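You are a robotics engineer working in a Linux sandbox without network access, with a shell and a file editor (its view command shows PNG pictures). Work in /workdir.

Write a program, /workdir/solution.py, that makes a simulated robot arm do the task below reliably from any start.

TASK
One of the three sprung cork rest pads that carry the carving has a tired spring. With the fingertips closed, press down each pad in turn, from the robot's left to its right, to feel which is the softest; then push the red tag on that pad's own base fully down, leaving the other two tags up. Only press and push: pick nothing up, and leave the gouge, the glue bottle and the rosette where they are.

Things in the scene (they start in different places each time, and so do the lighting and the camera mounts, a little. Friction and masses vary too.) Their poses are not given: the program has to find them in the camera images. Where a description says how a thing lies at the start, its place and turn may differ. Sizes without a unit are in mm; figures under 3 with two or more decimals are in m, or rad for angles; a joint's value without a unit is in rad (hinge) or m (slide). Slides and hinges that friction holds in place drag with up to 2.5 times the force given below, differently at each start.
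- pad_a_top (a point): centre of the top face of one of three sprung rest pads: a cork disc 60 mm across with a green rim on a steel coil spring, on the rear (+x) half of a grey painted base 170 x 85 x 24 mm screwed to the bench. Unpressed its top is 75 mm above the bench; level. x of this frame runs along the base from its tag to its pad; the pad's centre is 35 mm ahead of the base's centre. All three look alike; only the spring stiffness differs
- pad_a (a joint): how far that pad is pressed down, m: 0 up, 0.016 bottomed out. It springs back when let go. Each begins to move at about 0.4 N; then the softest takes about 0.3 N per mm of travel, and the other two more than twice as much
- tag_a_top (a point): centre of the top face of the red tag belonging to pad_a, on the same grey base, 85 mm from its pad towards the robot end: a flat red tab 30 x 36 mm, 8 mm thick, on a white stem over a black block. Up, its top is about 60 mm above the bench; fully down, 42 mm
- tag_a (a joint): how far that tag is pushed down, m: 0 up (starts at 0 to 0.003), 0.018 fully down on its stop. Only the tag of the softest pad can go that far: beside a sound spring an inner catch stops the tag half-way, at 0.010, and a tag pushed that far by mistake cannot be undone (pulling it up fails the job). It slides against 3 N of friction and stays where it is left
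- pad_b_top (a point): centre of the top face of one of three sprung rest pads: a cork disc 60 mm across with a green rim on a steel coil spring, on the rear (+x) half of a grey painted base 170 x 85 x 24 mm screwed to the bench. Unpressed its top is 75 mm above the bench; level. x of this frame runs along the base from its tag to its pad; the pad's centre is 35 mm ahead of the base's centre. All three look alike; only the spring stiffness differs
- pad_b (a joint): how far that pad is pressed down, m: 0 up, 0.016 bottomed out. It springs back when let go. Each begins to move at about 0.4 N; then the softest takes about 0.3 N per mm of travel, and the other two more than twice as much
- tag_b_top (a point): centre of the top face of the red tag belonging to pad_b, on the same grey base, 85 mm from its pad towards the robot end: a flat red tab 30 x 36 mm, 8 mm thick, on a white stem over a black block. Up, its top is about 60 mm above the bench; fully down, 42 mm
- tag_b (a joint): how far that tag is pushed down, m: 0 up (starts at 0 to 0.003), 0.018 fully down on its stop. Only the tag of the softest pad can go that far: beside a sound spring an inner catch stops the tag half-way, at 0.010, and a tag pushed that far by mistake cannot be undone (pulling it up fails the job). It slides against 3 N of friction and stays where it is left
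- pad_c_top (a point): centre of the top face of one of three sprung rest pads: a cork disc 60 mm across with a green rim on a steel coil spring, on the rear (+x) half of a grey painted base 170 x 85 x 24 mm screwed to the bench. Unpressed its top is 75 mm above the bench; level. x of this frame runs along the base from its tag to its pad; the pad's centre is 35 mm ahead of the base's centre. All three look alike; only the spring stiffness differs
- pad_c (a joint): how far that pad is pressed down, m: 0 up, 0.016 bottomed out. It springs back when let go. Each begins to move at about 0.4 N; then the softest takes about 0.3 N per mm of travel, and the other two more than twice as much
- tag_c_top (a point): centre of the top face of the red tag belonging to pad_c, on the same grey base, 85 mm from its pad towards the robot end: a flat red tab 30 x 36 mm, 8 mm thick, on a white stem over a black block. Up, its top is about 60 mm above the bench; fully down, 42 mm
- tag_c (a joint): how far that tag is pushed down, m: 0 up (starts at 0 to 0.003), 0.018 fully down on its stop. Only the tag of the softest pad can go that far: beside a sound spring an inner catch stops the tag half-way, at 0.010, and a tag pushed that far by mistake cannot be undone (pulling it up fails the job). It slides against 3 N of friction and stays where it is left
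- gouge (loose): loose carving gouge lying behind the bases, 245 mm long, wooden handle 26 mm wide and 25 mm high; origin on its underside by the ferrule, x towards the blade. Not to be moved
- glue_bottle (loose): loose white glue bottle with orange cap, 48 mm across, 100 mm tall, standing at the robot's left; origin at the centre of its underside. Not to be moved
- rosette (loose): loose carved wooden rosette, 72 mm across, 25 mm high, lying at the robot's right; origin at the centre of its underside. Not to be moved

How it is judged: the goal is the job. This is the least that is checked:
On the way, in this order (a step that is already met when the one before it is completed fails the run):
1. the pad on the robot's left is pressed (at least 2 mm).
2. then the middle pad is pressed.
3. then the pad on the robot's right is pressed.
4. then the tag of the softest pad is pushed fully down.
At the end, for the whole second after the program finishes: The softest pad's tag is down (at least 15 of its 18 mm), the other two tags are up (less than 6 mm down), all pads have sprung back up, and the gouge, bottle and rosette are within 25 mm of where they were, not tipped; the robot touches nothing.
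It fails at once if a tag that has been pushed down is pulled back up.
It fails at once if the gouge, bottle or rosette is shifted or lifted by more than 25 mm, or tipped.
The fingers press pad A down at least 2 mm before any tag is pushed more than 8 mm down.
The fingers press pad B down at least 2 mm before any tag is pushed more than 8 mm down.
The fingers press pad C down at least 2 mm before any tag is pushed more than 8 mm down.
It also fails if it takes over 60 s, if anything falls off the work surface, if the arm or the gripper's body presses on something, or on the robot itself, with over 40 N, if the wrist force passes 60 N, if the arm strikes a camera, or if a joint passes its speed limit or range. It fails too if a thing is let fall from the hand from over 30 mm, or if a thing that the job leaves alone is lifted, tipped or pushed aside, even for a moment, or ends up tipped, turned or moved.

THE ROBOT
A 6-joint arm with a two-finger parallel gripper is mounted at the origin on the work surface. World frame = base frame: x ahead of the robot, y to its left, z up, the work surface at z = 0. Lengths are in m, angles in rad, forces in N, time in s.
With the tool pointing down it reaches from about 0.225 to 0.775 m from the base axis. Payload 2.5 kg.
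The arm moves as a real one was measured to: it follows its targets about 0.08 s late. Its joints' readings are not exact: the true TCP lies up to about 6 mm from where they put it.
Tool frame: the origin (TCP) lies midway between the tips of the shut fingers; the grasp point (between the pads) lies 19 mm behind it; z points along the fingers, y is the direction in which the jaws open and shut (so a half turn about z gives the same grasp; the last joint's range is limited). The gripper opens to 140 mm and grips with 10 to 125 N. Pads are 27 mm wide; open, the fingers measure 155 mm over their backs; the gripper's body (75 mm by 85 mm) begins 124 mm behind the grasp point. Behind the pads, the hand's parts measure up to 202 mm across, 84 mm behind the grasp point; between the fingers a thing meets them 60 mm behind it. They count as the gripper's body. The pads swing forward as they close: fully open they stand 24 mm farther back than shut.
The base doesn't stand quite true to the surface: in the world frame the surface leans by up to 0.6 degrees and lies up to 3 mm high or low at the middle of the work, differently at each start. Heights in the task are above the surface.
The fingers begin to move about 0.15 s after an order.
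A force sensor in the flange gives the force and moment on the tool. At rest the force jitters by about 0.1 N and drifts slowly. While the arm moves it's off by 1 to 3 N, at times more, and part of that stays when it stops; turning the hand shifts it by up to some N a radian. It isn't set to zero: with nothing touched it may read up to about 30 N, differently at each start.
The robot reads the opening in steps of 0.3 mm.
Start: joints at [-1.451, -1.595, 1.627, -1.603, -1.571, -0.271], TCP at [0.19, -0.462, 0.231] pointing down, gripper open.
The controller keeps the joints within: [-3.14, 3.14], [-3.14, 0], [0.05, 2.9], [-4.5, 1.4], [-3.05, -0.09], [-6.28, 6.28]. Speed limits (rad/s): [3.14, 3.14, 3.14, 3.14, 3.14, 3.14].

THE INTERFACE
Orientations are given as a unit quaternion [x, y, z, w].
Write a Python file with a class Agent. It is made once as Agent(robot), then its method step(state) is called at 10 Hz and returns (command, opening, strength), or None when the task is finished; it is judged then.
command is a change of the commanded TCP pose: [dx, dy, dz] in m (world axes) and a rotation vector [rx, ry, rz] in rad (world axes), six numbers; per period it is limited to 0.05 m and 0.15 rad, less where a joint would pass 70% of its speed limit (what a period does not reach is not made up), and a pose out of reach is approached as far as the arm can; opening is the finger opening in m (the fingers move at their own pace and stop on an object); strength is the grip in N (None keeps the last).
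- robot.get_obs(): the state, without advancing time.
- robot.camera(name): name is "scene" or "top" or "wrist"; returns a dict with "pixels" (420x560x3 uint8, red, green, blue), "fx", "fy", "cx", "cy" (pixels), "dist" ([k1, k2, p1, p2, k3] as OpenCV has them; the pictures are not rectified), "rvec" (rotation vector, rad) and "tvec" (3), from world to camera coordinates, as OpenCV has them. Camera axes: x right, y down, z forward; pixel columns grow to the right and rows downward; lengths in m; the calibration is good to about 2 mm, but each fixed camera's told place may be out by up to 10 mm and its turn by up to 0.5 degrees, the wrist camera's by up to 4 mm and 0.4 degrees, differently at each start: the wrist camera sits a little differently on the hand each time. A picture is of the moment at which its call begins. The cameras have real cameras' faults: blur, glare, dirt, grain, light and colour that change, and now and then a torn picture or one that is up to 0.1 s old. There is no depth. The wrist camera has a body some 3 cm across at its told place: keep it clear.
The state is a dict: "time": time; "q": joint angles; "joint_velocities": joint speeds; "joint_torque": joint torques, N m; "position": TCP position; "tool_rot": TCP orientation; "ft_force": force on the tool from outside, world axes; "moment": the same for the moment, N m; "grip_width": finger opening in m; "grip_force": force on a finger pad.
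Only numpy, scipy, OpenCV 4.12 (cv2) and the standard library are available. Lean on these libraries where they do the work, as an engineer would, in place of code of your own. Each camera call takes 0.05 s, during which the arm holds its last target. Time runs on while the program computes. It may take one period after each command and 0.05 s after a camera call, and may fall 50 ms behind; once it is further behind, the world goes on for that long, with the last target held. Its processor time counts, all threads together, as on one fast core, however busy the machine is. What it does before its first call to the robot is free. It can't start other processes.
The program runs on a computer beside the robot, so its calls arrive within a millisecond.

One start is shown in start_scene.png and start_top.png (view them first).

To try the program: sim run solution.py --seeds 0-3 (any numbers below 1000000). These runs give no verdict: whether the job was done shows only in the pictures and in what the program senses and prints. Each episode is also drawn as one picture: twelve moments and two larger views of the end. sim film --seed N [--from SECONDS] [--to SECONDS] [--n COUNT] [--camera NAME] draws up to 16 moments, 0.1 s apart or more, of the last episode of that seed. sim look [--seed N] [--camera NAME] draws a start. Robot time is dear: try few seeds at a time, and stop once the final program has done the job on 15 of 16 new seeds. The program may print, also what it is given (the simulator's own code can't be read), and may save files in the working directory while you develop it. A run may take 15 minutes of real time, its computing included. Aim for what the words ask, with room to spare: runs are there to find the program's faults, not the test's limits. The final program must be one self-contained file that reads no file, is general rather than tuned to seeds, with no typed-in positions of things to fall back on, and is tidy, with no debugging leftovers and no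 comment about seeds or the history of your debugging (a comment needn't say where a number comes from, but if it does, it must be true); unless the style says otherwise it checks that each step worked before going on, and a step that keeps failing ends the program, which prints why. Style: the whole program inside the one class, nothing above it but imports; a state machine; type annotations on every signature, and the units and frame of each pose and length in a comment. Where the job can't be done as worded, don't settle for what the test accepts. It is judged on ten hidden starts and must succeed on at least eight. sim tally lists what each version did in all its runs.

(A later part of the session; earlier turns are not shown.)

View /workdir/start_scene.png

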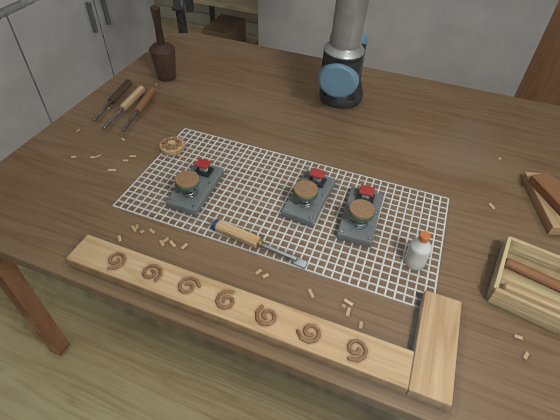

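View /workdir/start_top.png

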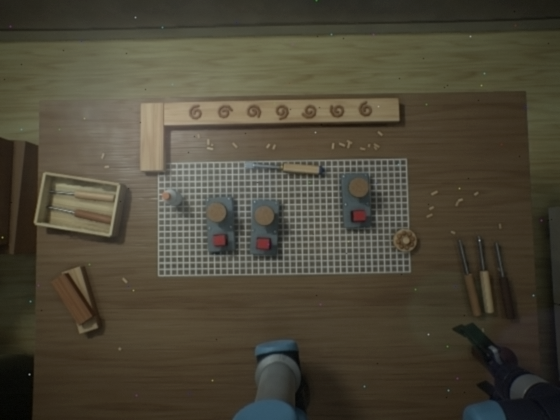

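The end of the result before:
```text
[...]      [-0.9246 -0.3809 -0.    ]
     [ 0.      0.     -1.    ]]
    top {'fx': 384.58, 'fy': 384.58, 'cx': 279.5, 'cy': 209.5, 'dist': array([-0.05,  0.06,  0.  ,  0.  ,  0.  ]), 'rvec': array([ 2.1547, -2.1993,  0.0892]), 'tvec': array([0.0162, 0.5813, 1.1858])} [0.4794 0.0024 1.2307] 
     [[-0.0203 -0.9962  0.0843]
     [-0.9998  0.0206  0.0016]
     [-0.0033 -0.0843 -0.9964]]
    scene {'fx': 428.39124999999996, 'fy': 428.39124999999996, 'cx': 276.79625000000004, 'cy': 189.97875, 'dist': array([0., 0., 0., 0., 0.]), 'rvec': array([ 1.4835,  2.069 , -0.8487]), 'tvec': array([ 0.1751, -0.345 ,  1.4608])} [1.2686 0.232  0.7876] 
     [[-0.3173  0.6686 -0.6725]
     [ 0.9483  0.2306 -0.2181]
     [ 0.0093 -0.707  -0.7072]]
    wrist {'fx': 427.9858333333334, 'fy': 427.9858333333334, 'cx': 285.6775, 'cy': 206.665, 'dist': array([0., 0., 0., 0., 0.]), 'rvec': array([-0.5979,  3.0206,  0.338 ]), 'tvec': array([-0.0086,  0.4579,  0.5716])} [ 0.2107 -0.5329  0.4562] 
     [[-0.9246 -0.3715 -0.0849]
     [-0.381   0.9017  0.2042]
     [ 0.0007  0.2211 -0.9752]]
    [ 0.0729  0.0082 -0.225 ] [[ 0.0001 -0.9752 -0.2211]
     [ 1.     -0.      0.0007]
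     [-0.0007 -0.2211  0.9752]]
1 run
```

```bash
cd /workdir; cat > probe1.py <<'E'
import numpy as np, cv2, pickle
from scipy.spatial.transform import Rotation as R
def plan(c,ctr,half,z,res):
    xs=ctr[0]+np.arange(-half[0],half[0],res); ys=ctr[1]+np.arange(-half[1],half[1],res)
    Rc=cv2.Rodrigues(np.array(c['rvec'],float))[0]
    H=np.c_[Rc[:,0]*res,Rc[:,1]*res,Rc@[xs[0],ys[0],z]+c['tvec']]
    K=np.array([[c['fx'],0,c['cx']],[0,c['fy'],c['cy']],[0,0,1]])
    m1,m2=cv2.initUndistortRectifyMap(K,np.array(c['dist']),np.linalg.inv(H),np.eye(3),(len(xs),len(ys)),cv2.CV_32FC1)
    return cv2.remap(cv2.medianBlur(c['pixels'],3),m1,m2,cv2.INTER_LINEAR),np.array([xs[0],ys[0]])
class Agent:
    def __init__(s,robot): s.r=robot; s.g=s.run(); s.log=[]; s.im=[]; s.ph=''
    def step(s,st):
        s.st=st; s.log.append((s.ph,st,getattr(s,'p',st['position']).copy()))
        try: return next(s.g),0.0,20
        except StopIteration:
            pickle.dump((s.log,s.im),open('data/p1_%d.pkl'%int(abs(s.log[0][1]['ft_force'][1])*100),'wb'))
    def go(s,p,v=0.35):
        p=np.array(p); p0=s.p.copy(); rv=(R.from_quat([1,0,0,0])*s.R.inv()).as_rotvec()
        n=int(max(4,np.linalg.norm(p-p0)/v*15,np.linalg.norm(rv)*15)); u=np.linspace(0,1,n+1); u=3*u*u-2*u**3
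        for d in np.diff(u):
            s.p=s.p+d*(p-p0); yield np.r_[d*(p-p0),d*rv]
        s.R=R.from_quat([1,0,0,0])
    def wait(s,n):
        for i in range(n): yield np.zeros(6)
    def run(s):
        s.p=s.st['position'].copy(); s.R=R.from_quat(s.st['tool_rot'])
        c=s.r.camera('top'); s.im.append(('top',c,s.st))
        im,o=plan(c,(0.52,0),(0.27,0.55),0.06,0.002)
        L=np.log(im.astype(np.float32)+8); red=L[...,0]-2*L[...,1]+L[...,2]
        n,l,stt,ce=cv2.connectedComponentsWithStats((cv2.GaussianBlur(red,(0,0),1.5)>0.45).astype(np.uint8))
        idx=1+np.argsort(-stt[1:,4])[:3]; tags=sorted([o+ce[i]*0.002 for i in idx],key=lambda t:-t[1]); print(tags,stt[:,4])
        for k,t in enumerate(tags):
            s.ph='go'
            yield from s.go([t[0]+0.0,t[1],0.15]); yield from s.wait(3)
            s.im.append(('wrist',s.r.camera('wrist'),s.st))
            yield from s.go([t[0]+0.085,t[1],0.095]); s.ph=f'p{k}'; yield from s.wait(8)
            s.im.append(('wrist',s.r.camera('wrist'),s.st))
            f0=s.st['ft_force'][2]
            while s.p[2]>0.063 and s.st['ft_force'][2]-f0<12:
                s.p[2]-=0.001; yield np.array([0,0,-0.001,0,0,0])
            yield from s.wait(8)
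            s.im.append(('wrist',s.r.camera('wrist'),s.st))
            while s.p[2]<0.095:
                s.p[2]+=0.001; yield np.array([0,0,0.001,0,0,0])
            yield from s.wait(8)
            s.ph='go'
            yield from s.go([s.p[0],s.p[1],0.15])
E
sim run probe1.py --seeds 1-3; ls data
```

```text
seed 1: ran (36.1 s)
  peaks (forces smoothed over 0.04 s; joint_speed as a share of its limit): {'wrist_N': 13.39, 'joint_speed': 0.32}
  printed:
    [array([0.47282143, 0.14596429]), array([ 0.56224026, -0.109     ]), array([ 0.54629651, -0.30503488])] [147568    344    308    280]
seed 2: ran (36.6 s)
  peaks (forces smoothed over 0.04 s; joint_speed as a share of its limit): {'wrist_N': 13.71, 'joint_speed': 0.33}
  printed:
    [array([0.45195556, 0.21230222]), array([0.59312253, 0.00859289]), array([ 0.50064486, -0.11557009])] [147808    214    253    225]
seed 3: ran (36.0 s)
  peaks (forces smoothed over 0.04 s; joint_speed as a share of its limit): {'wrist_N': 12.72, 'joint_speed': 0.31}
  printed:
    [array([0.48037945, 0.13623715]), array([ 0.46473684, -0.03767544]), array([ 0.55101538, -0.1925    ])] [147759    260    228    253]
seed 1 drawn, picture: /workdir/pics/film_4_1.png
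seed 2 drawn, picture: /workdir/pics/film_4_2.png
seed 3 drawn, picture: /workdir/pics/film_4_3.png
3 run
p0_scene.pkl
p0_top.pkl
p0_wrist.pkl
p1_15.pkl
p1_1635.pkl
p1_602.pkl
```

```bash
cd /workdir; python3 -c "import matplotlib; print(1)"; cat > v.py <<'E'
import pickle,glob,numpy as np,cv2
rows=[];P=[]
for f in sorted(glob.glob('data/p1_*')):
    log,im=pickle.load(open(f,'rb'))
    W=[c['pixels'][...,::-1] for n,c,s in im if n=='wrist']
    rows.append(np.hstack([W[0],W[3],W[6],W[8]]))
    r=[]
    for k in range(3):
        L=[l for l in log if l[0]==f'p{k}']
        z=np.array([l[1]['position'][2] for l in L]);F=np.array([l[1]['ft_force'][2] for l in L]);F-=F[5]
        g=np.full((400,500,3),255,np.uint8)
        for a in range(-2,15,2): cv2.line(g,(0,340-a*22),(500,340-a*22),(220,)*3); cv2.putText(g,str(a),(0,340-a*22),0,.4,0)
        for a in range(60,100,5): cv2.line(g,((100-a)*12,0),((100-a)*12,400),(220,)*3); cv2.putText(g,str(a),((100-a)*12,395),0,.4,0)
        m=np.argmin(z)
        for i in range(len(z)): cv2.circle(g,(int((100-z[i]*1000)*12),int(340-F[i]*22)),2,(255,0,0) if i<=m else (0,0,255),-1)
        r.append(g)
    P.append(np.hstack(r))
cv2.imwrite('m.png',np.vstack(rows));cv2.imwrite('f.png',np.vstack(P))
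for l in L[:55]: print(round(l[1]['time'],2),(l[1]['position']*1000).round(2),(l[2]*1000).round(2),l[1]['ft_force'].round(2),l[1]['grip_width'])
E
python3 v.py
```

View /workdir/m.png

View /workdir/f.png

View /workdir/pics/film_4_1.png

```text
26.0 [ 584.27 -115.44   94.97] [ 585.64 -115.57   95.  ] [  0.55  -4.66 -24.85] 0.0
26.1 [ 585.5  -115.5    94.66] [ 585.64 -115.57   95.  ] [ -0.64  -5.27 -24.25] 0.0
26.2 [ 585.62 -115.56   94.92] [ 585.64 -115.57   95.  ] [ -0.9   -5.5  -24.21] 0.0
26.3 [ 585.62 -115.57   94.99] [ 585.64 -115.57   95.  ] [ -1.04  -5.43 -24.29] 0.0
26.4 [ 585.64 -115.59   95.01] [ 585.64 -115.57   95.  ] [ -1.2   -5.44 -24.57] 0.0
26.5 [ 585.63 -115.58   94.99] [ 585.64 -115.57   95.  ] [ -1.08  -5.41 -24.7 ] 0.0
26.6 [ 585.62 -115.59   94.99] [ 585.64 -115.57   95.  ] [ -1.04  -5.54 -24.57] 0.0
26.7 [ 585.64 -115.59   95.01] [ 585.64 -115.57   95.  ] [ -1.17  -5.54 -24.75] 0.0
26.85 [ 585.66 -115.6    94.71] [ 585.64 -115.57   94.  ] [ -1.04  -5.84 -23.75] 0.0
26.95 [ 585.62 -115.6    93.76] [ 585.64 -115.57   93.  ] [ -1.28  -5.27 -24.27] 0.0
27.05 [ 585.63 -115.57   92.77] [ 585.64 -115.57   92.  ] [ -0.94  -5.3  -24.5 ] 0.0
27.15 [ 585.64 -115.58   91.77] [ 585.64 -115.57   91.  ] [ -0.9   -5.25 -24.72] 0.0
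27.25 [ 585.64 -115.59   90.78] [ 585.64 -115.57   90.  ] [ -0.78  -4.97 -24.42] 0.0
27.35 [ 585.64 -115.58   89.77] [ 585.64 -115.57   89.  ] [ -1.4   -4.63 -24.59] 0.0
27.45 [ 585.65 -115.57   88.77] [ 585.64 -115.57   88.  ] [ -1.25  -5.39 -24.06] 0.0
27.55 [ 585.63 -115.61   87.78] [ 585.64 -115.57   87.  ] [ -1.14  -5.47 -23.91] 0.0
27.65 [ 585.65 -115.61   86.79] [ 585.64 -115.57   86.  ] [ -1.07  -5.11 -23.68] 0.0
27.75 [ 585.65 -115.57   85.76] [ 585.64 -115.57   85.  ] [ -0.66  -4.21 -23.91] 0.0
27.85 [ 585.63 -115.59   84.76] [ 585.64 -115.57   84.  ] [ -1.24  -5.32 -24.08] 0.0
27.95 [ 585.63 -115.59   83.77] [ 585.64 -115.57   83.  ] [ -0.91  -4.53 -24.02] 0.0
28.05 [ 585.63 -115.58   82.76] [ 585.64 -115.57   82.  ] [ -0.8   -4.88 -24.89] 0.0
28.15 [ 585.65 -115.57   81.75] [ 585.64 -115.57   81.  ] [ -0.31  -4.61 -24.07] 0.0
28.25 [ 585.65 -115.58   80.78] [ 585.64 -115.57   80.  ] [ -0.59  -5.39 -24.12] 0.0
28.35 [ 585.63 -115.59   79.77] [ 585.64 -115.57   79.  ] [ -0.72  -5.07 -23.56] 0.0
28.45 [ 585.64 -115.59   78.8 ] [ 585.64 -115.57   78.  ] [ -0.41  -4.79 -24.23] 0.0
28.55 [ 585.63 -115.58   77.76] [ 585.64 -115.57   77.  ] [ -0.38  -5.17 -23.76] 0.0
28.65 [ 585.63 -115.59   76.76] [ 585.64 -115.57   76.  ] [  0.14  -5.33 -23.76] 0.0
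28.75 [ 585.66 -115.57   75.78] [ 585.64 -115.57   75.  ] [ -0.44  -4.79 -23.02] 0.0
28.85 [ 585.68 -115.59   74.88] [ 585.64 -115.57   74.  ] [ -0.78  -4.52 -21.3 ] 0.0
28.95 [ 585.68 -115.57   73.93] [ 585.64 -115.57   73.  ] [ -1.69  -4.36 -21.08] 0.0
29.05 [ 585.71 -115.57   72.97] [ 585.64 -115.57   72.  ] [ -1.9   -4.6  -20.23] 0.0
29.15 [ 585.71 -115.57   72.02] [ 585.64 -115.57   71.  ] [ -2.23  -4.59 -19.08] 0.0
29.25 [ 585.72 -115.57   71.09] [ 585.64 -115.57   70.  ] [ -3.22  -4.45 -18.37] 0.0
29.35 [ 585.75 -115.58   70.17] [ 585.64 -115.57   69.  ] [ -3.67  -3.65 -17.41] 0.0
29.45 [ 585.76 -115.56   69.23] [ 585.64 -115.57   68.  ] [ -3.76  -3.78 -16.06] 0.0
29.55 [ 585.77 -115.57   68.31] [ 585.64 -115.57   67.  ] [ -4.07  -3.45 -15.56] 0.0
29.65 [ 585.81 -115.61   67.38] [ 585.64 -115.57   66.  ] [ -4.4   -3.75 -14.33] 0.0
29.75 [ 585.79 -115.59   66.39] [ 585.64 -115.57   65.  ] [ -5.31  -3.13 -13.9 ] 0.0
29.85 [ 585.8  -115.58   65.47] [ 585.64 -115.57   64.  ] [ -5.62  -3.15 -13.12] 0.0
29.95 [ 585.83 -115.58   64.54] [ 585.64 -115.57   63.  ] [ -6.12  -3.37 -11.9 ] 0.0
30.05 [ 585.84 -115.56   63.89] [ 585.64 -115.57   63.  ] [ -5.83  -3.22 -11.12] 0.0
30.15 [ 585.83 -115.57   63.84] [ 585.64 -115.57   63.  ] [ -6.03  -2.9  -11.41] 0.0
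30.25 [ 585.85 -115.56   63.84] [ 585.64 -115.57   63.  ] [ -6.22  -2.87 -11.38] 0.0
30.35 [ 585.85 -115.55   63.85] [ 585.64 -115.57   63.  ] [ -6.15  -3.   -11.19] 0.0
30.45 [ 585.84 -115.57   63.86] [ 585.64 -115.57   63.  ] [ -6.06  -3.08 -11.23] 0.0
30.55 [ 585.86 -115.57   63.87] [ 585.64 -115.57   63.  ] [ -6.1   -2.87 -11.4 ] 0.0
30.65 [ 585.84 -115.57   63.86] [ 585.64 -115.57   63.  ] [ -6.36  -2.96 -11.31] 0.0
30.75 [ 585.85 -115.58   63.86] [ 585.64 -115.57   63.  ] [ -6.22  -3.02 -11.37] 0.0
30.9 [ 585.8  -115.55   64.14] [ 585.64 -115.57   64.  ] [ -6.13  -3.36 -11.47] 0.0
31.0 [ 585.8  -115.56   65.03] [ 585.64 -115.57   65.  ] [ -5.78  -3.36 -12.49] 0.0
31.1 [ 585.79 -115.59   65.99] [ 585.64 -115.57   66.  ] [ -5.18  -3.21 -13.89] 0.0
31.2 [ 585.8  -115.56   66.94] [ 585.64 -115.57   67.  ] [ -4.6   -3.48 -15.25] 0.0
31.3 [ 585.75 -115.56   67.86] [ 585.64 -115.57   68.  ] [ -4.09  -3.55 -15.91] 0.0
31.4 [ 585.73 -115.56   68.78] [ 585.64 -115.57   69.  ] [ -3.76  -2.92 -17.29] 0.0
31.5 [ 585.73 -115.57   69.76] [ 585.64 -115.57   70.  ] [ -3.4   -3.61 -18.16] 0.0
Traceback (most recent call last):
  File "<string>", line 1, in <module>
    import matplotlib; print(1)
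    ^^^^^^^^^^^^^^^^^
ModuleNotFoundError: No module named 'matplotlib'
```

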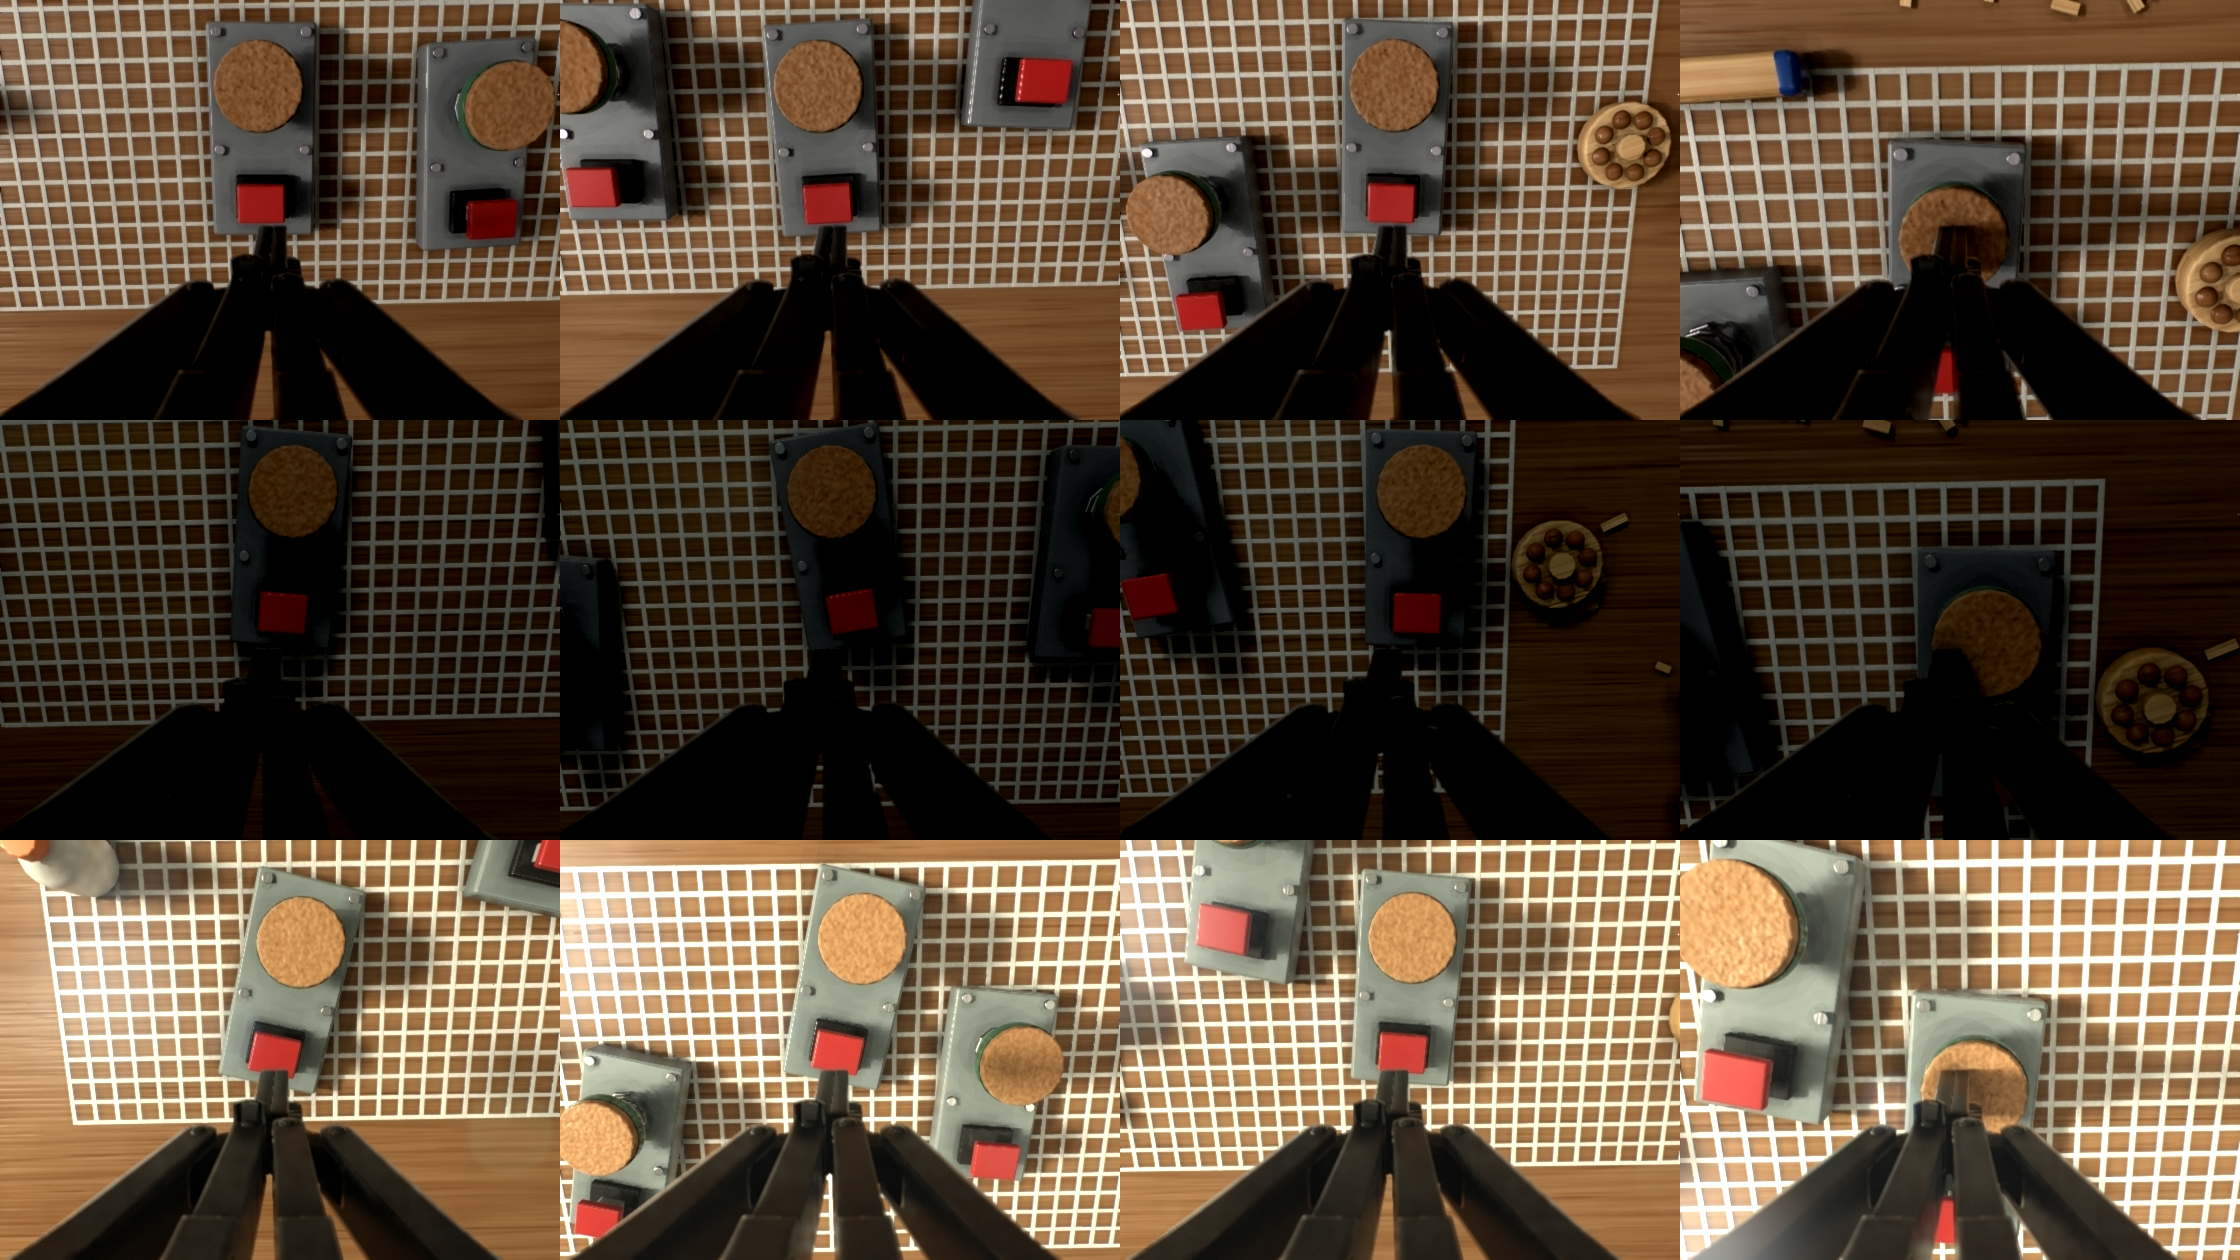

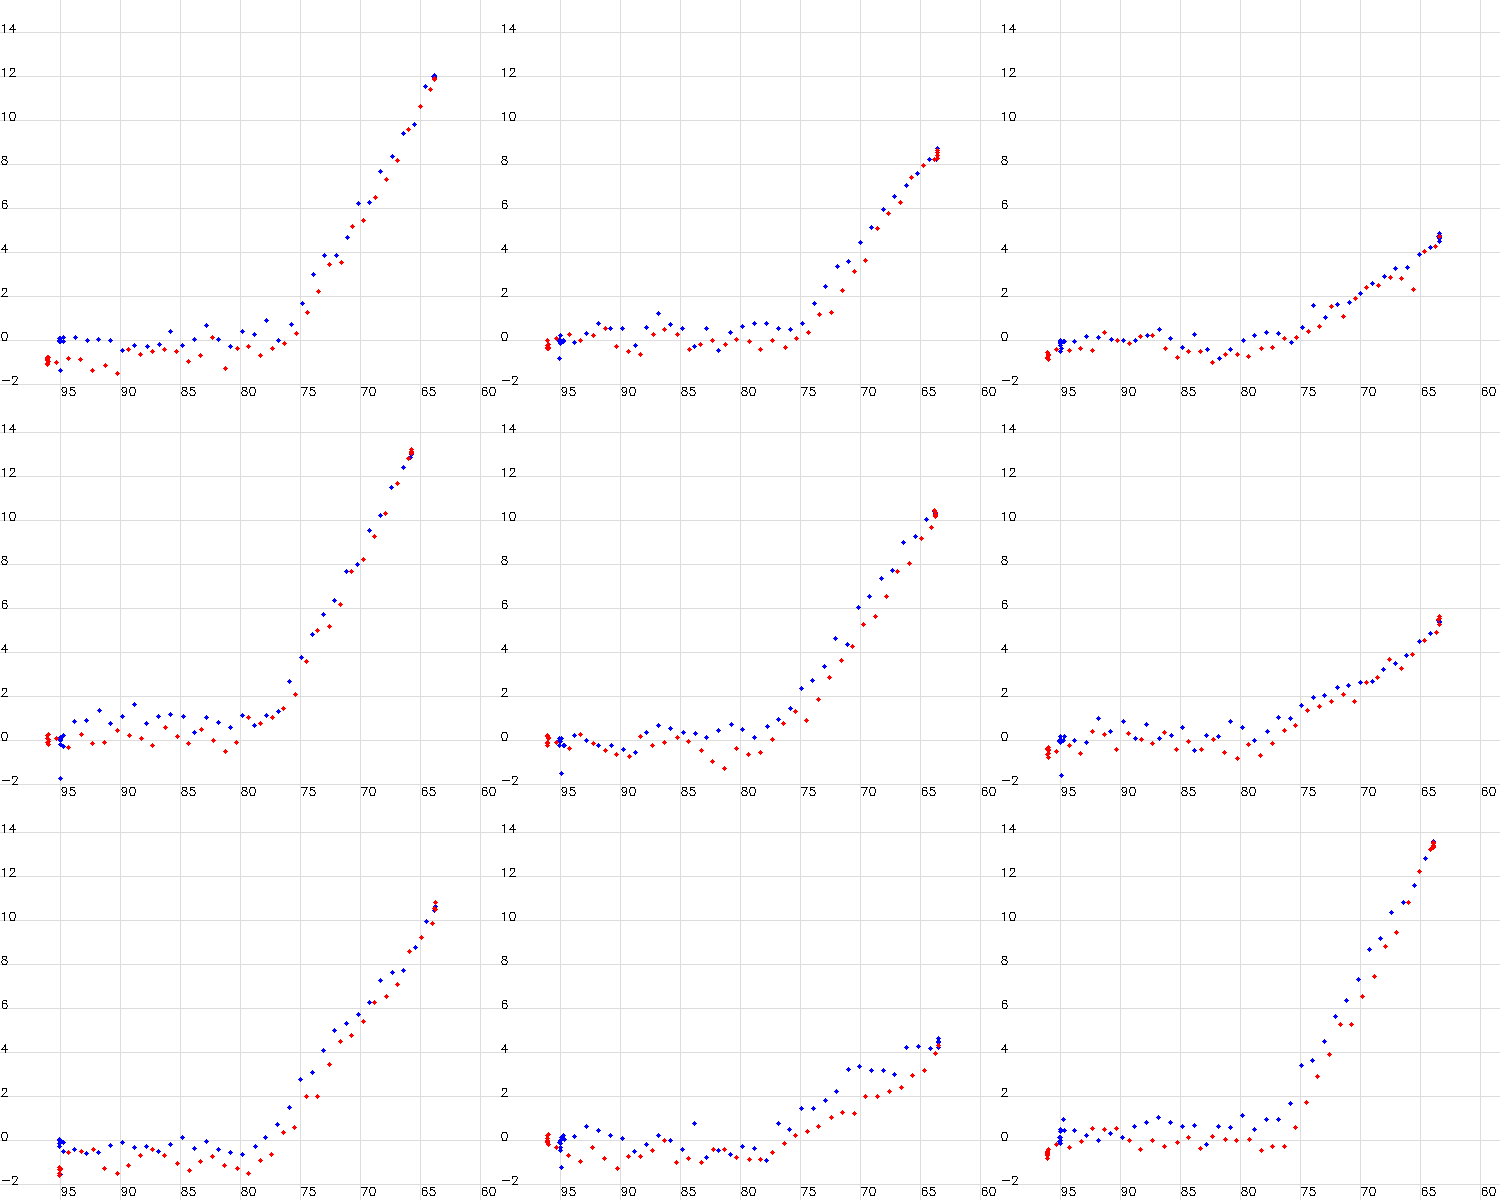

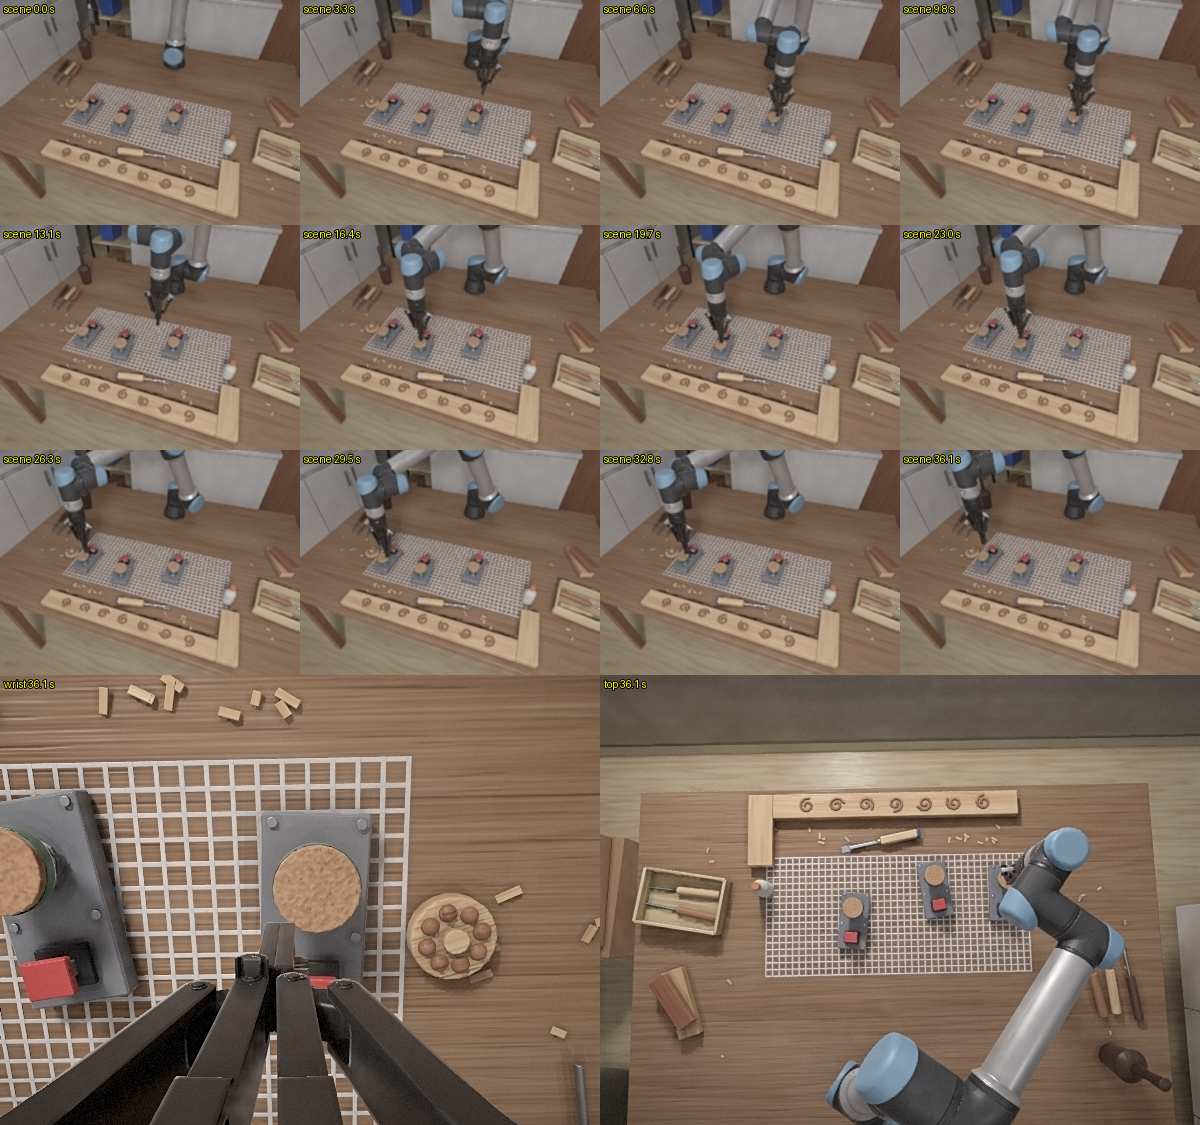

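```bash
cd /workdir; cat > solution.py <<'E'
from dataclasses import dataclass
from enum import Enum, auto
from typing import Any, Generator, Optional

import cv2
import numpy as np
from scipy import ndimage
from scipy.spatial.transform import Rotation


class Agent:
    """Feels which of three sprung pads is the softest and pushes its tag down.

    SURVEY -> (LOOK -> PRESS) for each base, left to right -> CHOOSE -> PUSH
    -> WITHDRAW -> DONE. A state whose check fails is tried again; one that keeps
    failing prints why and leads to WITHDRAW.

    Each state is a generator that yields one command per period and returns the
    next state. A command is [dx, dy, dz (m), rx, ry, rz (rad)] in world axes.
    The world frame has x ahead of the robot, y to its left and z up.
    """

    class State(Enum):
        SURVEY = auto()
        LOOK = auto()
        PRESS = auto()
        CHOOSE = auto()
        PUSH = auto()
        WITHDRAW = auto()
        DONE = auto()

    class StepFailed(Exception):
        """A state's check did not pass; the message says why."""

    @dataclass
    class Base:
        tag: np.ndarray  # centre of the tag, world xy, m
        pad: np.ndarray  # centre of the pad, world xy, m
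        touch_z: float = np.nan  # TCP height on meeting the pad, world z, m
        stiffness: float = np.nan  # of the pad's spring, N/m

    Motion = Generator[np.ndarray, None, None]
    Handler = Generator[np.ndarray, None, State]

    # The things.
    NAMES = ("left", "middle", "right")
    PAD_HEIGHT = 0.075  # m above the bench, unpressed
    PAD_RADIUS = 0.030  # m
    PAD_PRELOAD = 0.4  # N
    TAG_UP_HEIGHT = 0.060  # m above the bench
    TAG_DOWN_HEIGHT = 0.042  # m above the bench
    TAG_AREA = 0.030 * 0.036  # m^2
    TAG_TO_PAD = 0.085  # m, horizontal, centre to centre

    # Seeing.
    SURVEY_CENTRE = (0.5, 0.0)  # middle of the reach ahead of the robot, world xy, m
    SURVEY_HALF_SIZE = (0.3, 0.6)  # m along world x and y
    LOOK_HALF_SIZE = (0.18, 0.14)  # m along world x and y, around a tag
    LOOK_Z = 0.20  # TCP, world z, m
    LOOK_SETBACK = 0.013  # m along world -x from the tag: tag and pad are both in view
    LOOK_MARGIN = 0.018  # m along world x that a base may be off and stay wholly in view
    SAME_BASE = 0.05  # m, horizontal: sightings closer than this are of one tag
    MIN_REDNESS = 0.12  # a tag's contrast to its surroundings
    MIN_DISC_MATCH = 0.55  # a pad's normalised correlation with a disc

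    # Moving.
    PERIOD = 0.1  # s
    SPEED = 0.45  # m/s, peak
    ACCELERATION = 1.5  # m/s^2, peak
    TURN_RATE = 1.0  # rad/s, peak
    TOOL_DOWN = Rotation.from_quat([1, 0, 0, 0])  # tool to world: z down, x ahead
    TRAVEL_Z = 0.13  # TCP, world z, m: above everything near the bases
    HEIGHT_DOUBT = 0.014  # m: bound on the bench's and the arm's height errors together
    GRIP = 20.0  # N

    # Feeling.
    PRESS_STEP = 0.001  # m per period, vertical
    PRESS_DEPTH = 0.009  # m of pad travel after which a press is halted
    PRESS_MIN_FORCE = 2.4  # N of spring force that tells a pad from sensor error
    PRESS_MAX_FORCE = 10.0  # N
    STIFFNESS_RANGE = (150.0, 3000.0)  # N/m, believable for a pad's spring
    MIN_STIFFNESS_RATIO = 1.4  # of the next softest pad to the softest
    PUSH_STEP = 0.0006  # m per period, vertical
    SEAT_STEP = 0.0003  # m per period, vertical, close to the tag's stop
    SEAT_FORCE = 13.0  # N: well over the tag's greatest friction
    SEAT_TOLERANCE = 0.004  # m, vertical: half the way from the stop to the catch

    MAX_TRIES = 3
    MAX_ROUNDS = 2
    DEADLINE = 57.0  # s: leaves time to withdraw

    def __init__(self, robot: Any) -> None:
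        self.robot = robot
        self.obs = robot.get_obs()
        self.target = np.array(self.obs["position"], float)  # commanded TCP, world, m
        self.bases: list[Agent.Base] = []  # from the robot's left to its right
        self.index = 0  # of the base being worked on
        self.round = 1
        self.failures = 0
        self.handlers = {
            self.State.SURVEY: self._survey,
            self.State.LOOK: self._look,
            self.State.PRESS: self._press,
            self.State.CHOOSE: self._choose,
            self.State.PUSH: self._push,
            self.State.WITHDRAW: self._withdraw,
        }
        self._enter(self.State.SURVEY)

    # ------------------------------------------------------------ state machine

    def step(self, state: dict[str, Any]) -> Optional[tuple[np.ndarray, float, float]]:
        """Returns (command, opening in m, grip in N), or None at the end."""
        self.obs = state
        ending = self.state in (self.State.WITHDRAW, self.State.DONE)
        if state["time"] > self.DEADLINE and not ending:
            self._give_up("out of time")
        while self.state is not self.State.DONE:
            try:
                command = next(self.activity)
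            except StopIteration as finished:
                self.failures = 0
                self._enter(finished.value)
            except self.StepFailed as failure:
                self._retry(str(failure))
            else:
                self.target += command[:3]
                return command, 0.0, self.GRIP
        return None

    def _enter(self, state: State) -> None:
        self.state = state
        if state is not self.State.DONE:
            self.activity = self.handlers[state]()

    def _retry(self, reason: str) -> None:
        self.failures += 1
        if self.failures >= self.MAX_TRIES:
            self._give_up(reason)
        else:
            print(f"{self.state.name}: {reason}; trying again")
            self._enter(self.state)

    def _give_up(self, reason: str) -> None:
        print(f"Giving up in {self.state.name}: {reason}")
        withdrawing = self.state is self.State.WITHDRAW
        self._enter(self.State.DONE if withdrawing else self.State.WITHDRAW)

    # ------------------------------------------------------------------- states

    def _survey(self) -> Handler:
        """Finds the bases roughly from above; the scene camera fills in any missed."""
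        yield from self._hold(1)
        bases: list[Agent.Base] = []
        for camera in ("top", "scene"):
            picture = self._photograph(camera)
            for seen in self._find_bases(picture, np.array(self.SURVEY_CENTRE),
                                         self.SURVEY_HALF_SIZE, cell=0.002):
                if all(np.linalg.norm(seen.tag - b.tag) > self.SAME_BASE for b in bases):
                    bases.append(seen)
            if len(bases) >= len(self.NAMES):
                best = bases[:len(self.NAMES)]
                self.bases = [best[i] for i in np.argsort([-b.pad[1] for b in best])]
                return self.State.LOOK
        raise self.StepFailed(f"only {len(bases)} of the three bases can be seen")

    def _look(self) -> Handler:
        """Places the current base's tag and pad closely with the wrist camera."""
        base = self.bases[self.index]
        # A retry looks from higher up, which moves glare and dirt off the base.
        height = self.LOOK_Z + 0.04 * self.failures  # TCP, world z, m
        for _ in range(self.MAX_TRIES):
            yield from self._move(np.append(base.tag - (self.LOOK_SETBACK, 0.0), height))
            picture = self._photograph("wrist")
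            seen = [b for b in self._find_bases(picture, base.tag, self.LOOK_HALF_SIZE, cell=0.001)
                    if np.linalg.norm(b.tag - base.tag) < self.SAME_BASE]
            if not seen:
                break
            wholly_in_view = abs(seen[0].tag[0] - base.tag[0]) < self.LOOK_MARGIN
            base.tag, base.pad = seen[0].tag, seen[0].pad
            if wholly_in_view:
                return self.State.PRESS
        raise self.StepFailed(f"no clear wrist view of the {self.NAMES[self.index]} base")

    def _press(self) -> Handler:
        """Presses the current pad part-way down, lets it up and fits its stiffness."""
        base, name = self.bases[self.index], self.NAMES[self.index]
        start_z = self.PAD_HEIGHT + self.HEIGHT_DOUBT  # TCP, world z, m
        lowest_z = self.PAD_HEIGHT - self.HEIGHT_DOUBT - self.PRESS_DEPTH  # TCP, world z, m
        yield from self._move(np.append(base.pad, start_z))
        if self.obs["grip_width"] > 0.002:  # m between the fingers
            raise self.StepFailed("the fingers are not shut")
        zero = yield from self._resting_force()

        samples = []  # rows as _fit_spring takes them
        while True:
            if self.target[2] < lowest_z:
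                raise self.StepFailed(f"the fingers did not meet the {name} pad")
            yield self._vertical(-self.PRESS_STEP)
            samples.append((self._height(), self._force() - zero, 0.0))
            touch_z, stiffness, _ = self._fit_spring(np.array(samples))
            depth = touch_z - self._height()  # m of pad travel
            deep_enough = depth > self.PRESS_DEPTH and stiffness * depth > self.PRESS_MIN_FORCE
            if deep_enough or self._force() - zero > self.PRESS_MAX_FORCE:
                break
        clear_z = min(start_z, touch_z + 0.006)  # TCP, world z, m
        while self.target[2] < clear_z:
            yield self._vertical(self.PRESS_STEP)
            samples.append((self._height(), self._force() - zero, 1.0))

        touch_z, stiffness, misfit = self._fit_spring(np.array(samples))
        depth = touch_z - min(sample[0] for sample in samples)  # m of pad travel
        felt = f"{name} pad: {stiffness / 1000:.2f} N/mm over {depth * 1000:.1f} mm"
        believable = self.STIFFNESS_RANGE[0] < stiffness < self.STIFFNESS_RANGE[1]
        if not believable or depth < self.PRESS_DEPTH / 2 or misfit > 1.0:  # misfit in N
            raise self.StepFailed(f"{felt}, misfit {misfit:.1f} N, is not a spring's answer")
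        print(felt)
        base.touch_z, base.stiffness = touch_z, stiffness
        if self.index == len(self.bases) - 1:
            return self.State.CHOOSE
        yield from self._rise()
        self.index += 1
        return self.State.LOOK

    def _choose(self) -> Handler:
        """Picks the softest pad, but only if it stands out: a wrong push is for good."""
        yield from self._rise()
        softest, second = np.argsort([base.stiffness for base in self.bases])[:2]
        if self.bases[second].stiffness > self.MIN_STIFFNESS_RATIO * self.bases[softest].stiffness:
            self.index = int(softest)
            print(f"The {self.NAMES[self.index]} pad is the softest")
            return self.State.PUSH
        if self.round >= self.MAX_ROUNDS:
            print("Giving up in CHOOSE: no pad is clearly the softest")
            return self.State.WITHDRAW
        print("CHOOSE: no pad is clearly the softest; pressing all three again")
        self.round += 1
        self.index = 0
        yield from self._move(np.append(self.bases[0].pad, self.TRAVEL_Z))
        return self.State.PRESS

    def _push(self) -> Handler:
        """Pushes the chosen tag until it stops, and checks that this is its end stop."""
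        base, name = self.bases[self.index], self.NAMES[self.index]
        bench_z = base.touch_z - self.PAD_HEIGHT  # as the arm reads it here, world z, m
        stop_z = bench_z + self.TAG_DOWN_HEIGHT  # TCP, world z, m
        start_z = bench_z + self.TAG_UP_HEIGHT + 0.007  # TCP, world z, m
        yield from self._rise()
        yield from self._glide(np.append(base.tag, self.PAD_HEIGHT + 2 * self.HEIGHT_DOUBT))
        yield from self._move(np.append(base.tag, start_z))
        zero = yield from self._resting_force()

        while self._force() - zero < self.SEAT_FORCE:
            if self.target[2] < stop_z - 2 * self.SEAT_TOLERANCE:
                raise self.StepFailed(f"the fingers did not meet the {name} tag's stop")
            near_stop = self.target[2] < stop_z + self.SEAT_TOLERANCE
            yield self._vertical(-self.SEAT_STEP if near_stop else -self.PUSH_STEP)
        error = self._height() - stop_z  # m along world z
        if abs(error) > self.SEAT_TOLERANCE:
            raise self.StepFailed(f"the {name} tag stopped {error * 1000:+.1f} mm from fully down")
        print(f"The {name} tag is on its stop, {error * 1000:+.1f} mm from the expected height")
        return self.State.WITHDRAW

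    def _withdraw(self) -> Handler:
        """Lifts the hand straight up, clear of everything."""
        yield from self._move(np.append(self.target[:2], max(self.target[2], self.LOOK_Z)))
        return self.State.DONE

    # ------------------------------------------------------------------- moving

    @staticmethod
    def _vertical(dz: float) -> np.ndarray:
        """The command that shifts the TCP by dz (m along world z)."""
        return np.array([0.0, 0.0, dz, 0.0, 0.0, 0.0])

    @staticmethod
    def _hold(periods: int) -> Motion:
        for _ in range(periods):
            yield np.zeros(6)

    def _glide(self, goal: np.ndarray, turn: Optional[np.ndarray] = None) -> Motion:
        """Eases the TCP along a line to goal (world, m), turning it by turn (world, rad)."""
        change = np.append(goal - self.target, np.zeros(3) if turn is None else turn)
        distance, angle = np.linalg.norm(change[:3]), np.linalg.norm(change[3:])  # m, rad
        duration = max(1.5 * distance / self.SPEED, 1.5 * angle / self.TURN_RATE,
                       np.sqrt(6 * distance / self.ACCELERATION))  # s
        phase = np.linspace(0.0, 1.0, int(np.ceil(duration / self.PERIOD)) + 1)
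        for share in np.diff(3 * phase**2 - 2 * phase**3):
            yield share * change

    def _move(self, goal: np.ndarray) -> Motion:
        """Brings the TCP to rest at goal (world, m), pointing down, and checks it is there."""
        yield from self._glide(goal, self._turn_to_down())
        yield from self._hold(3)
        miss = np.linalg.norm(goal - self.obs["position"])  # m
        tilt = np.linalg.norm(self._turn_to_down())  # rad
        if miss > 0.002 or tilt > 0.02:
            self.target = np.array(self.obs["position"], float)
            raise self.StepFailed(f"the arm stopped {miss * 1000:.0f} mm and {tilt:.2f} rad off")

    def _rise(self) -> Motion:
        """Lifts the TCP straight up to the travel height, if it is lower."""
        if self.target[2] < self.TRAVEL_Z - self.PRESS_STEP:
            yield from self._glide(np.append(self.target[:2], self.TRAVEL_Z))

    def _turn_to_down(self) -> np.ndarray:
        """The rotation vector (world, rad) that points the tool down; zero if it nearly does."""
        turn = (self.TOOL_DOWN * Rotation.from_quat(self.obs["tool_rot"]).inv()).as_rotvec()
        return turn if np.linalg.norm(turn) > 0.01 else np.zeros(3)

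    # ------------------------------------------------------------------ feeling

    def _height(self) -> float:
        """The TCP's measured height, world z, m."""
        return float(self.obs["position"][2])

    def _force(self) -> float:
        """The force on the tool along world z, N, sensor offset included."""
        return float(self.obs["ft_force"][2])

    def _resting_force(self) -> Generator[np.ndarray, None, float]:
        """Holds still and returns the mean force along world z, N."""
        readings = []
        for command in self._hold(3):
            yield command
            readings.append(self._force())
        return float(np.mean(readings))

    def _fit_spring(self, samples: np.ndarray) -> tuple[float, float, float]:
        """Fits free travel followed by a preloaded spring, with a sensor offset per stroke.

        Rows of samples: TCP world z (m), force along world z (N), 1 if rising else 0.
        Returns the TCP's world z at first touch (m), stiffness (N/m), rms misfit (N).
        """
        z, force, rising = samples.T
        fits = []
        for touch_z in np.linspace(z.min(), z.max(), 2 * len(z)):
            depth = np.maximum(touch_z - z, 0.0)  # m of pad travel
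            design = np.column_stack([depth, 1.0 - rising, rising])
            load = force - self.PAD_PRELOAD * (depth > 0)  # N
            solution = np.linalg.lstsq(design, load, rcond=None)[0]
            fits.append((np.std(design @ solution - load), touch_z, solution[0]))
        misfit, touch_z, stiffness = min(fits)
        return float(touch_z), float(stiffness), float(misfit)

    # ------------------------------------------------------------------- seeing

    def _photograph(self, camera: str) -> dict[str, Any]:
        """The median of three pictures, which rids it of tears and some grain."""
        shots = [self.robot.camera(camera) for _ in range(3)]
        median = np.median([shot["pixels"] for shot in shots], axis=0).astype(np.uint8)
        return {**shots[-1], "pixels": cv2.medianBlur(median, 3)}

    @staticmethod
    def _plan_view(picture: dict[str, Any], corner: np.ndarray, size: tuple[int, int],
                   cell: float) -> np.ndarray:
        """Resamples a picture onto the level plane through corner (world, m).

        Pixel (row, column) shows the world xy point corner + cell * (column, row);
        cell is in m and size is (columns, rows).
        """
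        rotation = Rotation.from_rotvec(picture["rvec"]).as_matrix()  # world to camera
        origin = rotation @ corner + picture["tvec"]  # camera frame, m
        plan_to_camera = np.column_stack([rotation[:, :2] * cell, origin])
        intrinsics = np.array([[picture["fx"], 0.0, picture["cx"]],
                               [0.0, picture["fy"], picture["cy"]],
                               [0.0, 0.0, 1.0]])
        maps = cv2.initUndistortRectifyMap(intrinsics, np.asarray(picture["dist"], float),
                                           np.linalg.inv(plan_to_camera), np.eye(3),
                                           size, cv2.CV_32FC1)
        return cv2.remap(picture["pixels"].astype(np.float32), *maps, cv2.INTER_LINEAR)

    def _find_bases(self, picture: dict[str, Any], centre: np.ndarray,
                    half_size: tuple[float, float], cell: float) -> list[Base]:
        """Tags that have a pad beyond them, the most convincing first.

        Searches centre (world xy, m) +- half_size (m) on a grid of cell (m).
        """
        corner = centre - half_size  # world xy, m
        size = (round(2 * half_size[0] / cell), round(2 * half_size[1] / cell))
        tag_plan = self._plan_view(picture, np.append(corner, self.TAG_UP_HEIGHT), size, cell)
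        pad_plan = self._plan_view(picture, np.append(corner, self.PAD_HEIGHT), size, cell)
        disc_match = self._match_cork_disc(pad_plan, cell)
        grid = cell * np.dstack(np.indices(disc_match.shape)[::-1])  # world xy from corner, m

        bases, scores = [], []
        for tag, redness in self._find_tags(tag_plan, cell):
            dx, dy = grid[..., 0] - tag[0], grid[..., 1] - tag[1]  # m along world x and y
            beyond_tag = (np.abs(np.hypot(dx, dy) - self.TAG_TO_PAD) < 0.010) & (dx > np.abs(dy))
            _, match, _, (column, row) = cv2.minMaxLoc(disc_match, beyond_tag.astype(np.uint8))
            if match > self.MIN_DISC_MATCH:
                bases.append(self.Base(corner + tag, corner + grid[row, column]))
                scores.append(redness * match)
        return [bases[i] for i in np.argsort(scores)[::-1]]

    def _find_tags(self, plan: np.ndarray, cell: float) -> list[tuple[np.ndarray, float]]:
        """Tag-sized red patches in a plan view with pixels of cell (m).

        Returns each one's centre (world xy from the plan's corner, m) and contrast.
        """
        red, green, blue = cv2.split(cv2.GaussianBlur(plan, (0, 0), 1.0))
        # In wood, cork and orange, green lies midway between red and blue; in red it does not.
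        redness = np.clip(np.minimum(red - green, red - 2 * green + blue) / (red + 15.0), 0, 1)
        inner, outer = round(0.022 / cell) | 1, round(0.060 / cell) | 1  # window sides, m to pixels
        core = cv2.blur(redness, (inner, inner))
        contrast = core - cv2.blur(redness, (outer, outer))
        peaks = (contrast == ndimage.maximum_filter(contrast, outer)) & (contrast > self.MIN_REDNESS)

        tags = []
        for row, column in np.argwhere(peaks):
            _, labels = cv2.connectedComponents((redness > core[row, column] / 2).astype(np.uint8))
            patch = cv2.findNonZero((labels == labels[row, column]).astype(np.uint8))
            centre, sides, _ = cv2.minAreaRect(patch)  # pixels
            tag_sized = 0.6 < len(patch) * cell**2 / self.TAG_AREA < 1.8
            if tag_sized and max(sides) < 1.7 * min(sides):
                tags.append((cell * np.array(centre), float(contrast[row, column])))
        return tags

    def _match_cork_disc(self, plan: np.ndarray, cell: float) -> np.ndarray:
        """How well (-1 to 1) a warm, pad-sized disc on grey fits at each pixel of cell (m)."""
        red, _, blue = cv2.split(plan)
        warmth = (red - blue) / (red + blue + 20.0)
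        reach = round((self.PAD_RADIUS + 0.008) / cell)  # pad and a grey border, m to pixels
        radius = np.hypot(*np.mgrid[-reach:reach + 1, -reach:reach + 1]) * cell  # m
        disc = (radius < self.PAD_RADIUS).astype(np.float32)
        return cv2.matchTemplate(np.pad(warmth, reach), disc, cv2.TM_CCOEFF_NORMED)
E
cat > dbg_tail.py <<'E'

import pickle
_A=Agent
class Agent(_A):
    def __init__(s,r):
        s.log=[];s.ims=[];super().__init__(r)
    def _photograph(s,c):
        p=super()._photograph(c); s.ims.append((c,p,s.obs))
        if c=='top': s.ims.append(('scene',super()._photograph('scene'),s.obs))
        return p
    def step(s,st):
        s.log.append((s.state.name+str(s.index),st,s.target.copy()))
        was=s.state.name
        o=super().step(st)
        if o is None:
            n='data/d_%d.pkl'%int(abs(s.log[0][1]['ft_force'][1])*1000)
            print(n,[(b.tag.round(3),b.pad.round(3),round(b.touch_z,4)) for b in s.bases])
            pickle.dump((s.log,s.ims),open(n,'wb'))
        return o
E
cat > off.py <<'E'
import pickle,glob,numpy as np,time,sys
from solution import Agent
class T(Agent):
    def __init__(s): pass
a=T()
import cv2
mm=cv2.minMaxLoc; M=[]
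def f(*x):
    r=mm(*x); M.append(round(r[1],2)); return r
cv2.minMaxLoc=f
ft=a._find_tags; Rr=[]
def g(*x):
    r=ft(*x); Rr.extend(round(t[1],2) for t in r); return r
a._find_tags=g
def t(n,c,st):
    M.clear();Rr.clear();t0=time.process_time()
    if n=='wrist':
        if st['position'][2]<.14: return
        B=a._find_bases(c,st['position'][:2],a.LOOK_HALF_SIZE,.001)
    else: B=a._find_bases(c,np.array(a.SURVEY_CENTRE),a.SURVEY_HALF_SIZE,.002)
    B.sort(key=lambda b:-b.tag[1])
    print(' ',n,'%.0fms'%(1e3*(time.process_time()-t0)),Rr,M,[(*(b.tag*1e3).round().astype(int).tolist(),round(np.linalg.norm(b.pad-b.tag)*1e3)) for b in B])
t('scene',pickle.load(open('data/p0_scene.pkl','rb')),None)
for fn in sorted(glob.glob(sys.argv[1])):
    print(fn)
    for x in pickle.load(open(fn,'rb'))[1]: t(*x)
E
python3 off.py 'data/p1_*'
```

```text
  scene 32ms [0.35, 0.31, 0.32] [0.66, 0.87, 0.89] [(496, 134, 82), (587, -121, 82), (570, -316, 84)]
data/p1_15.pkl
  top 27ms [0.33, 0.31, 0.31] [0.87, 0.9, 0.89] [(480, 136, 84), (465, -38, 85), (551, -193, 85)]
  wrist 29ms [0.5] [0.91] [(485, 147, 83)]
  wrist 13ms [0.47] [0.92] [(469, -33, 84)]
  wrist 14ms [0.46, 0.23] [0.91, 0.16] [(556, -191, 83)]
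data/p1_1635.pkl
  top 25ms [0.31, 0.31, 0.29] [0.87, 0.89, 0.89] [(473, 145, 83), (562, -109, 85), (547, -305, 83)]
  wrist 15ms [0.55] [0.94] [(485, 140, 85)]
  wrist 13ms [0.54] [0.94] [(576, -122, 85)]
  wrist 12ms [0.56] [0.96] [(558, -322, 85)]
data/p1_602.pkl
  top 23ms [0.34, 0.36, 0.34] [0.87, 0.88, 0.88] [(453, 212, 86), (593, 8, 87), (501, -116, 86)]
  wrist 14ms [0.45] [0.87] [(448, 212, 83)]
  wrist 15ms [0.34, 0.43] [0.65, 0.91] [(591, 6, 84), (501, -116, 83)]
  wrist 15ms [0.42, 0.29] [0.93, -0.04] [(498, -122, 83)]
```

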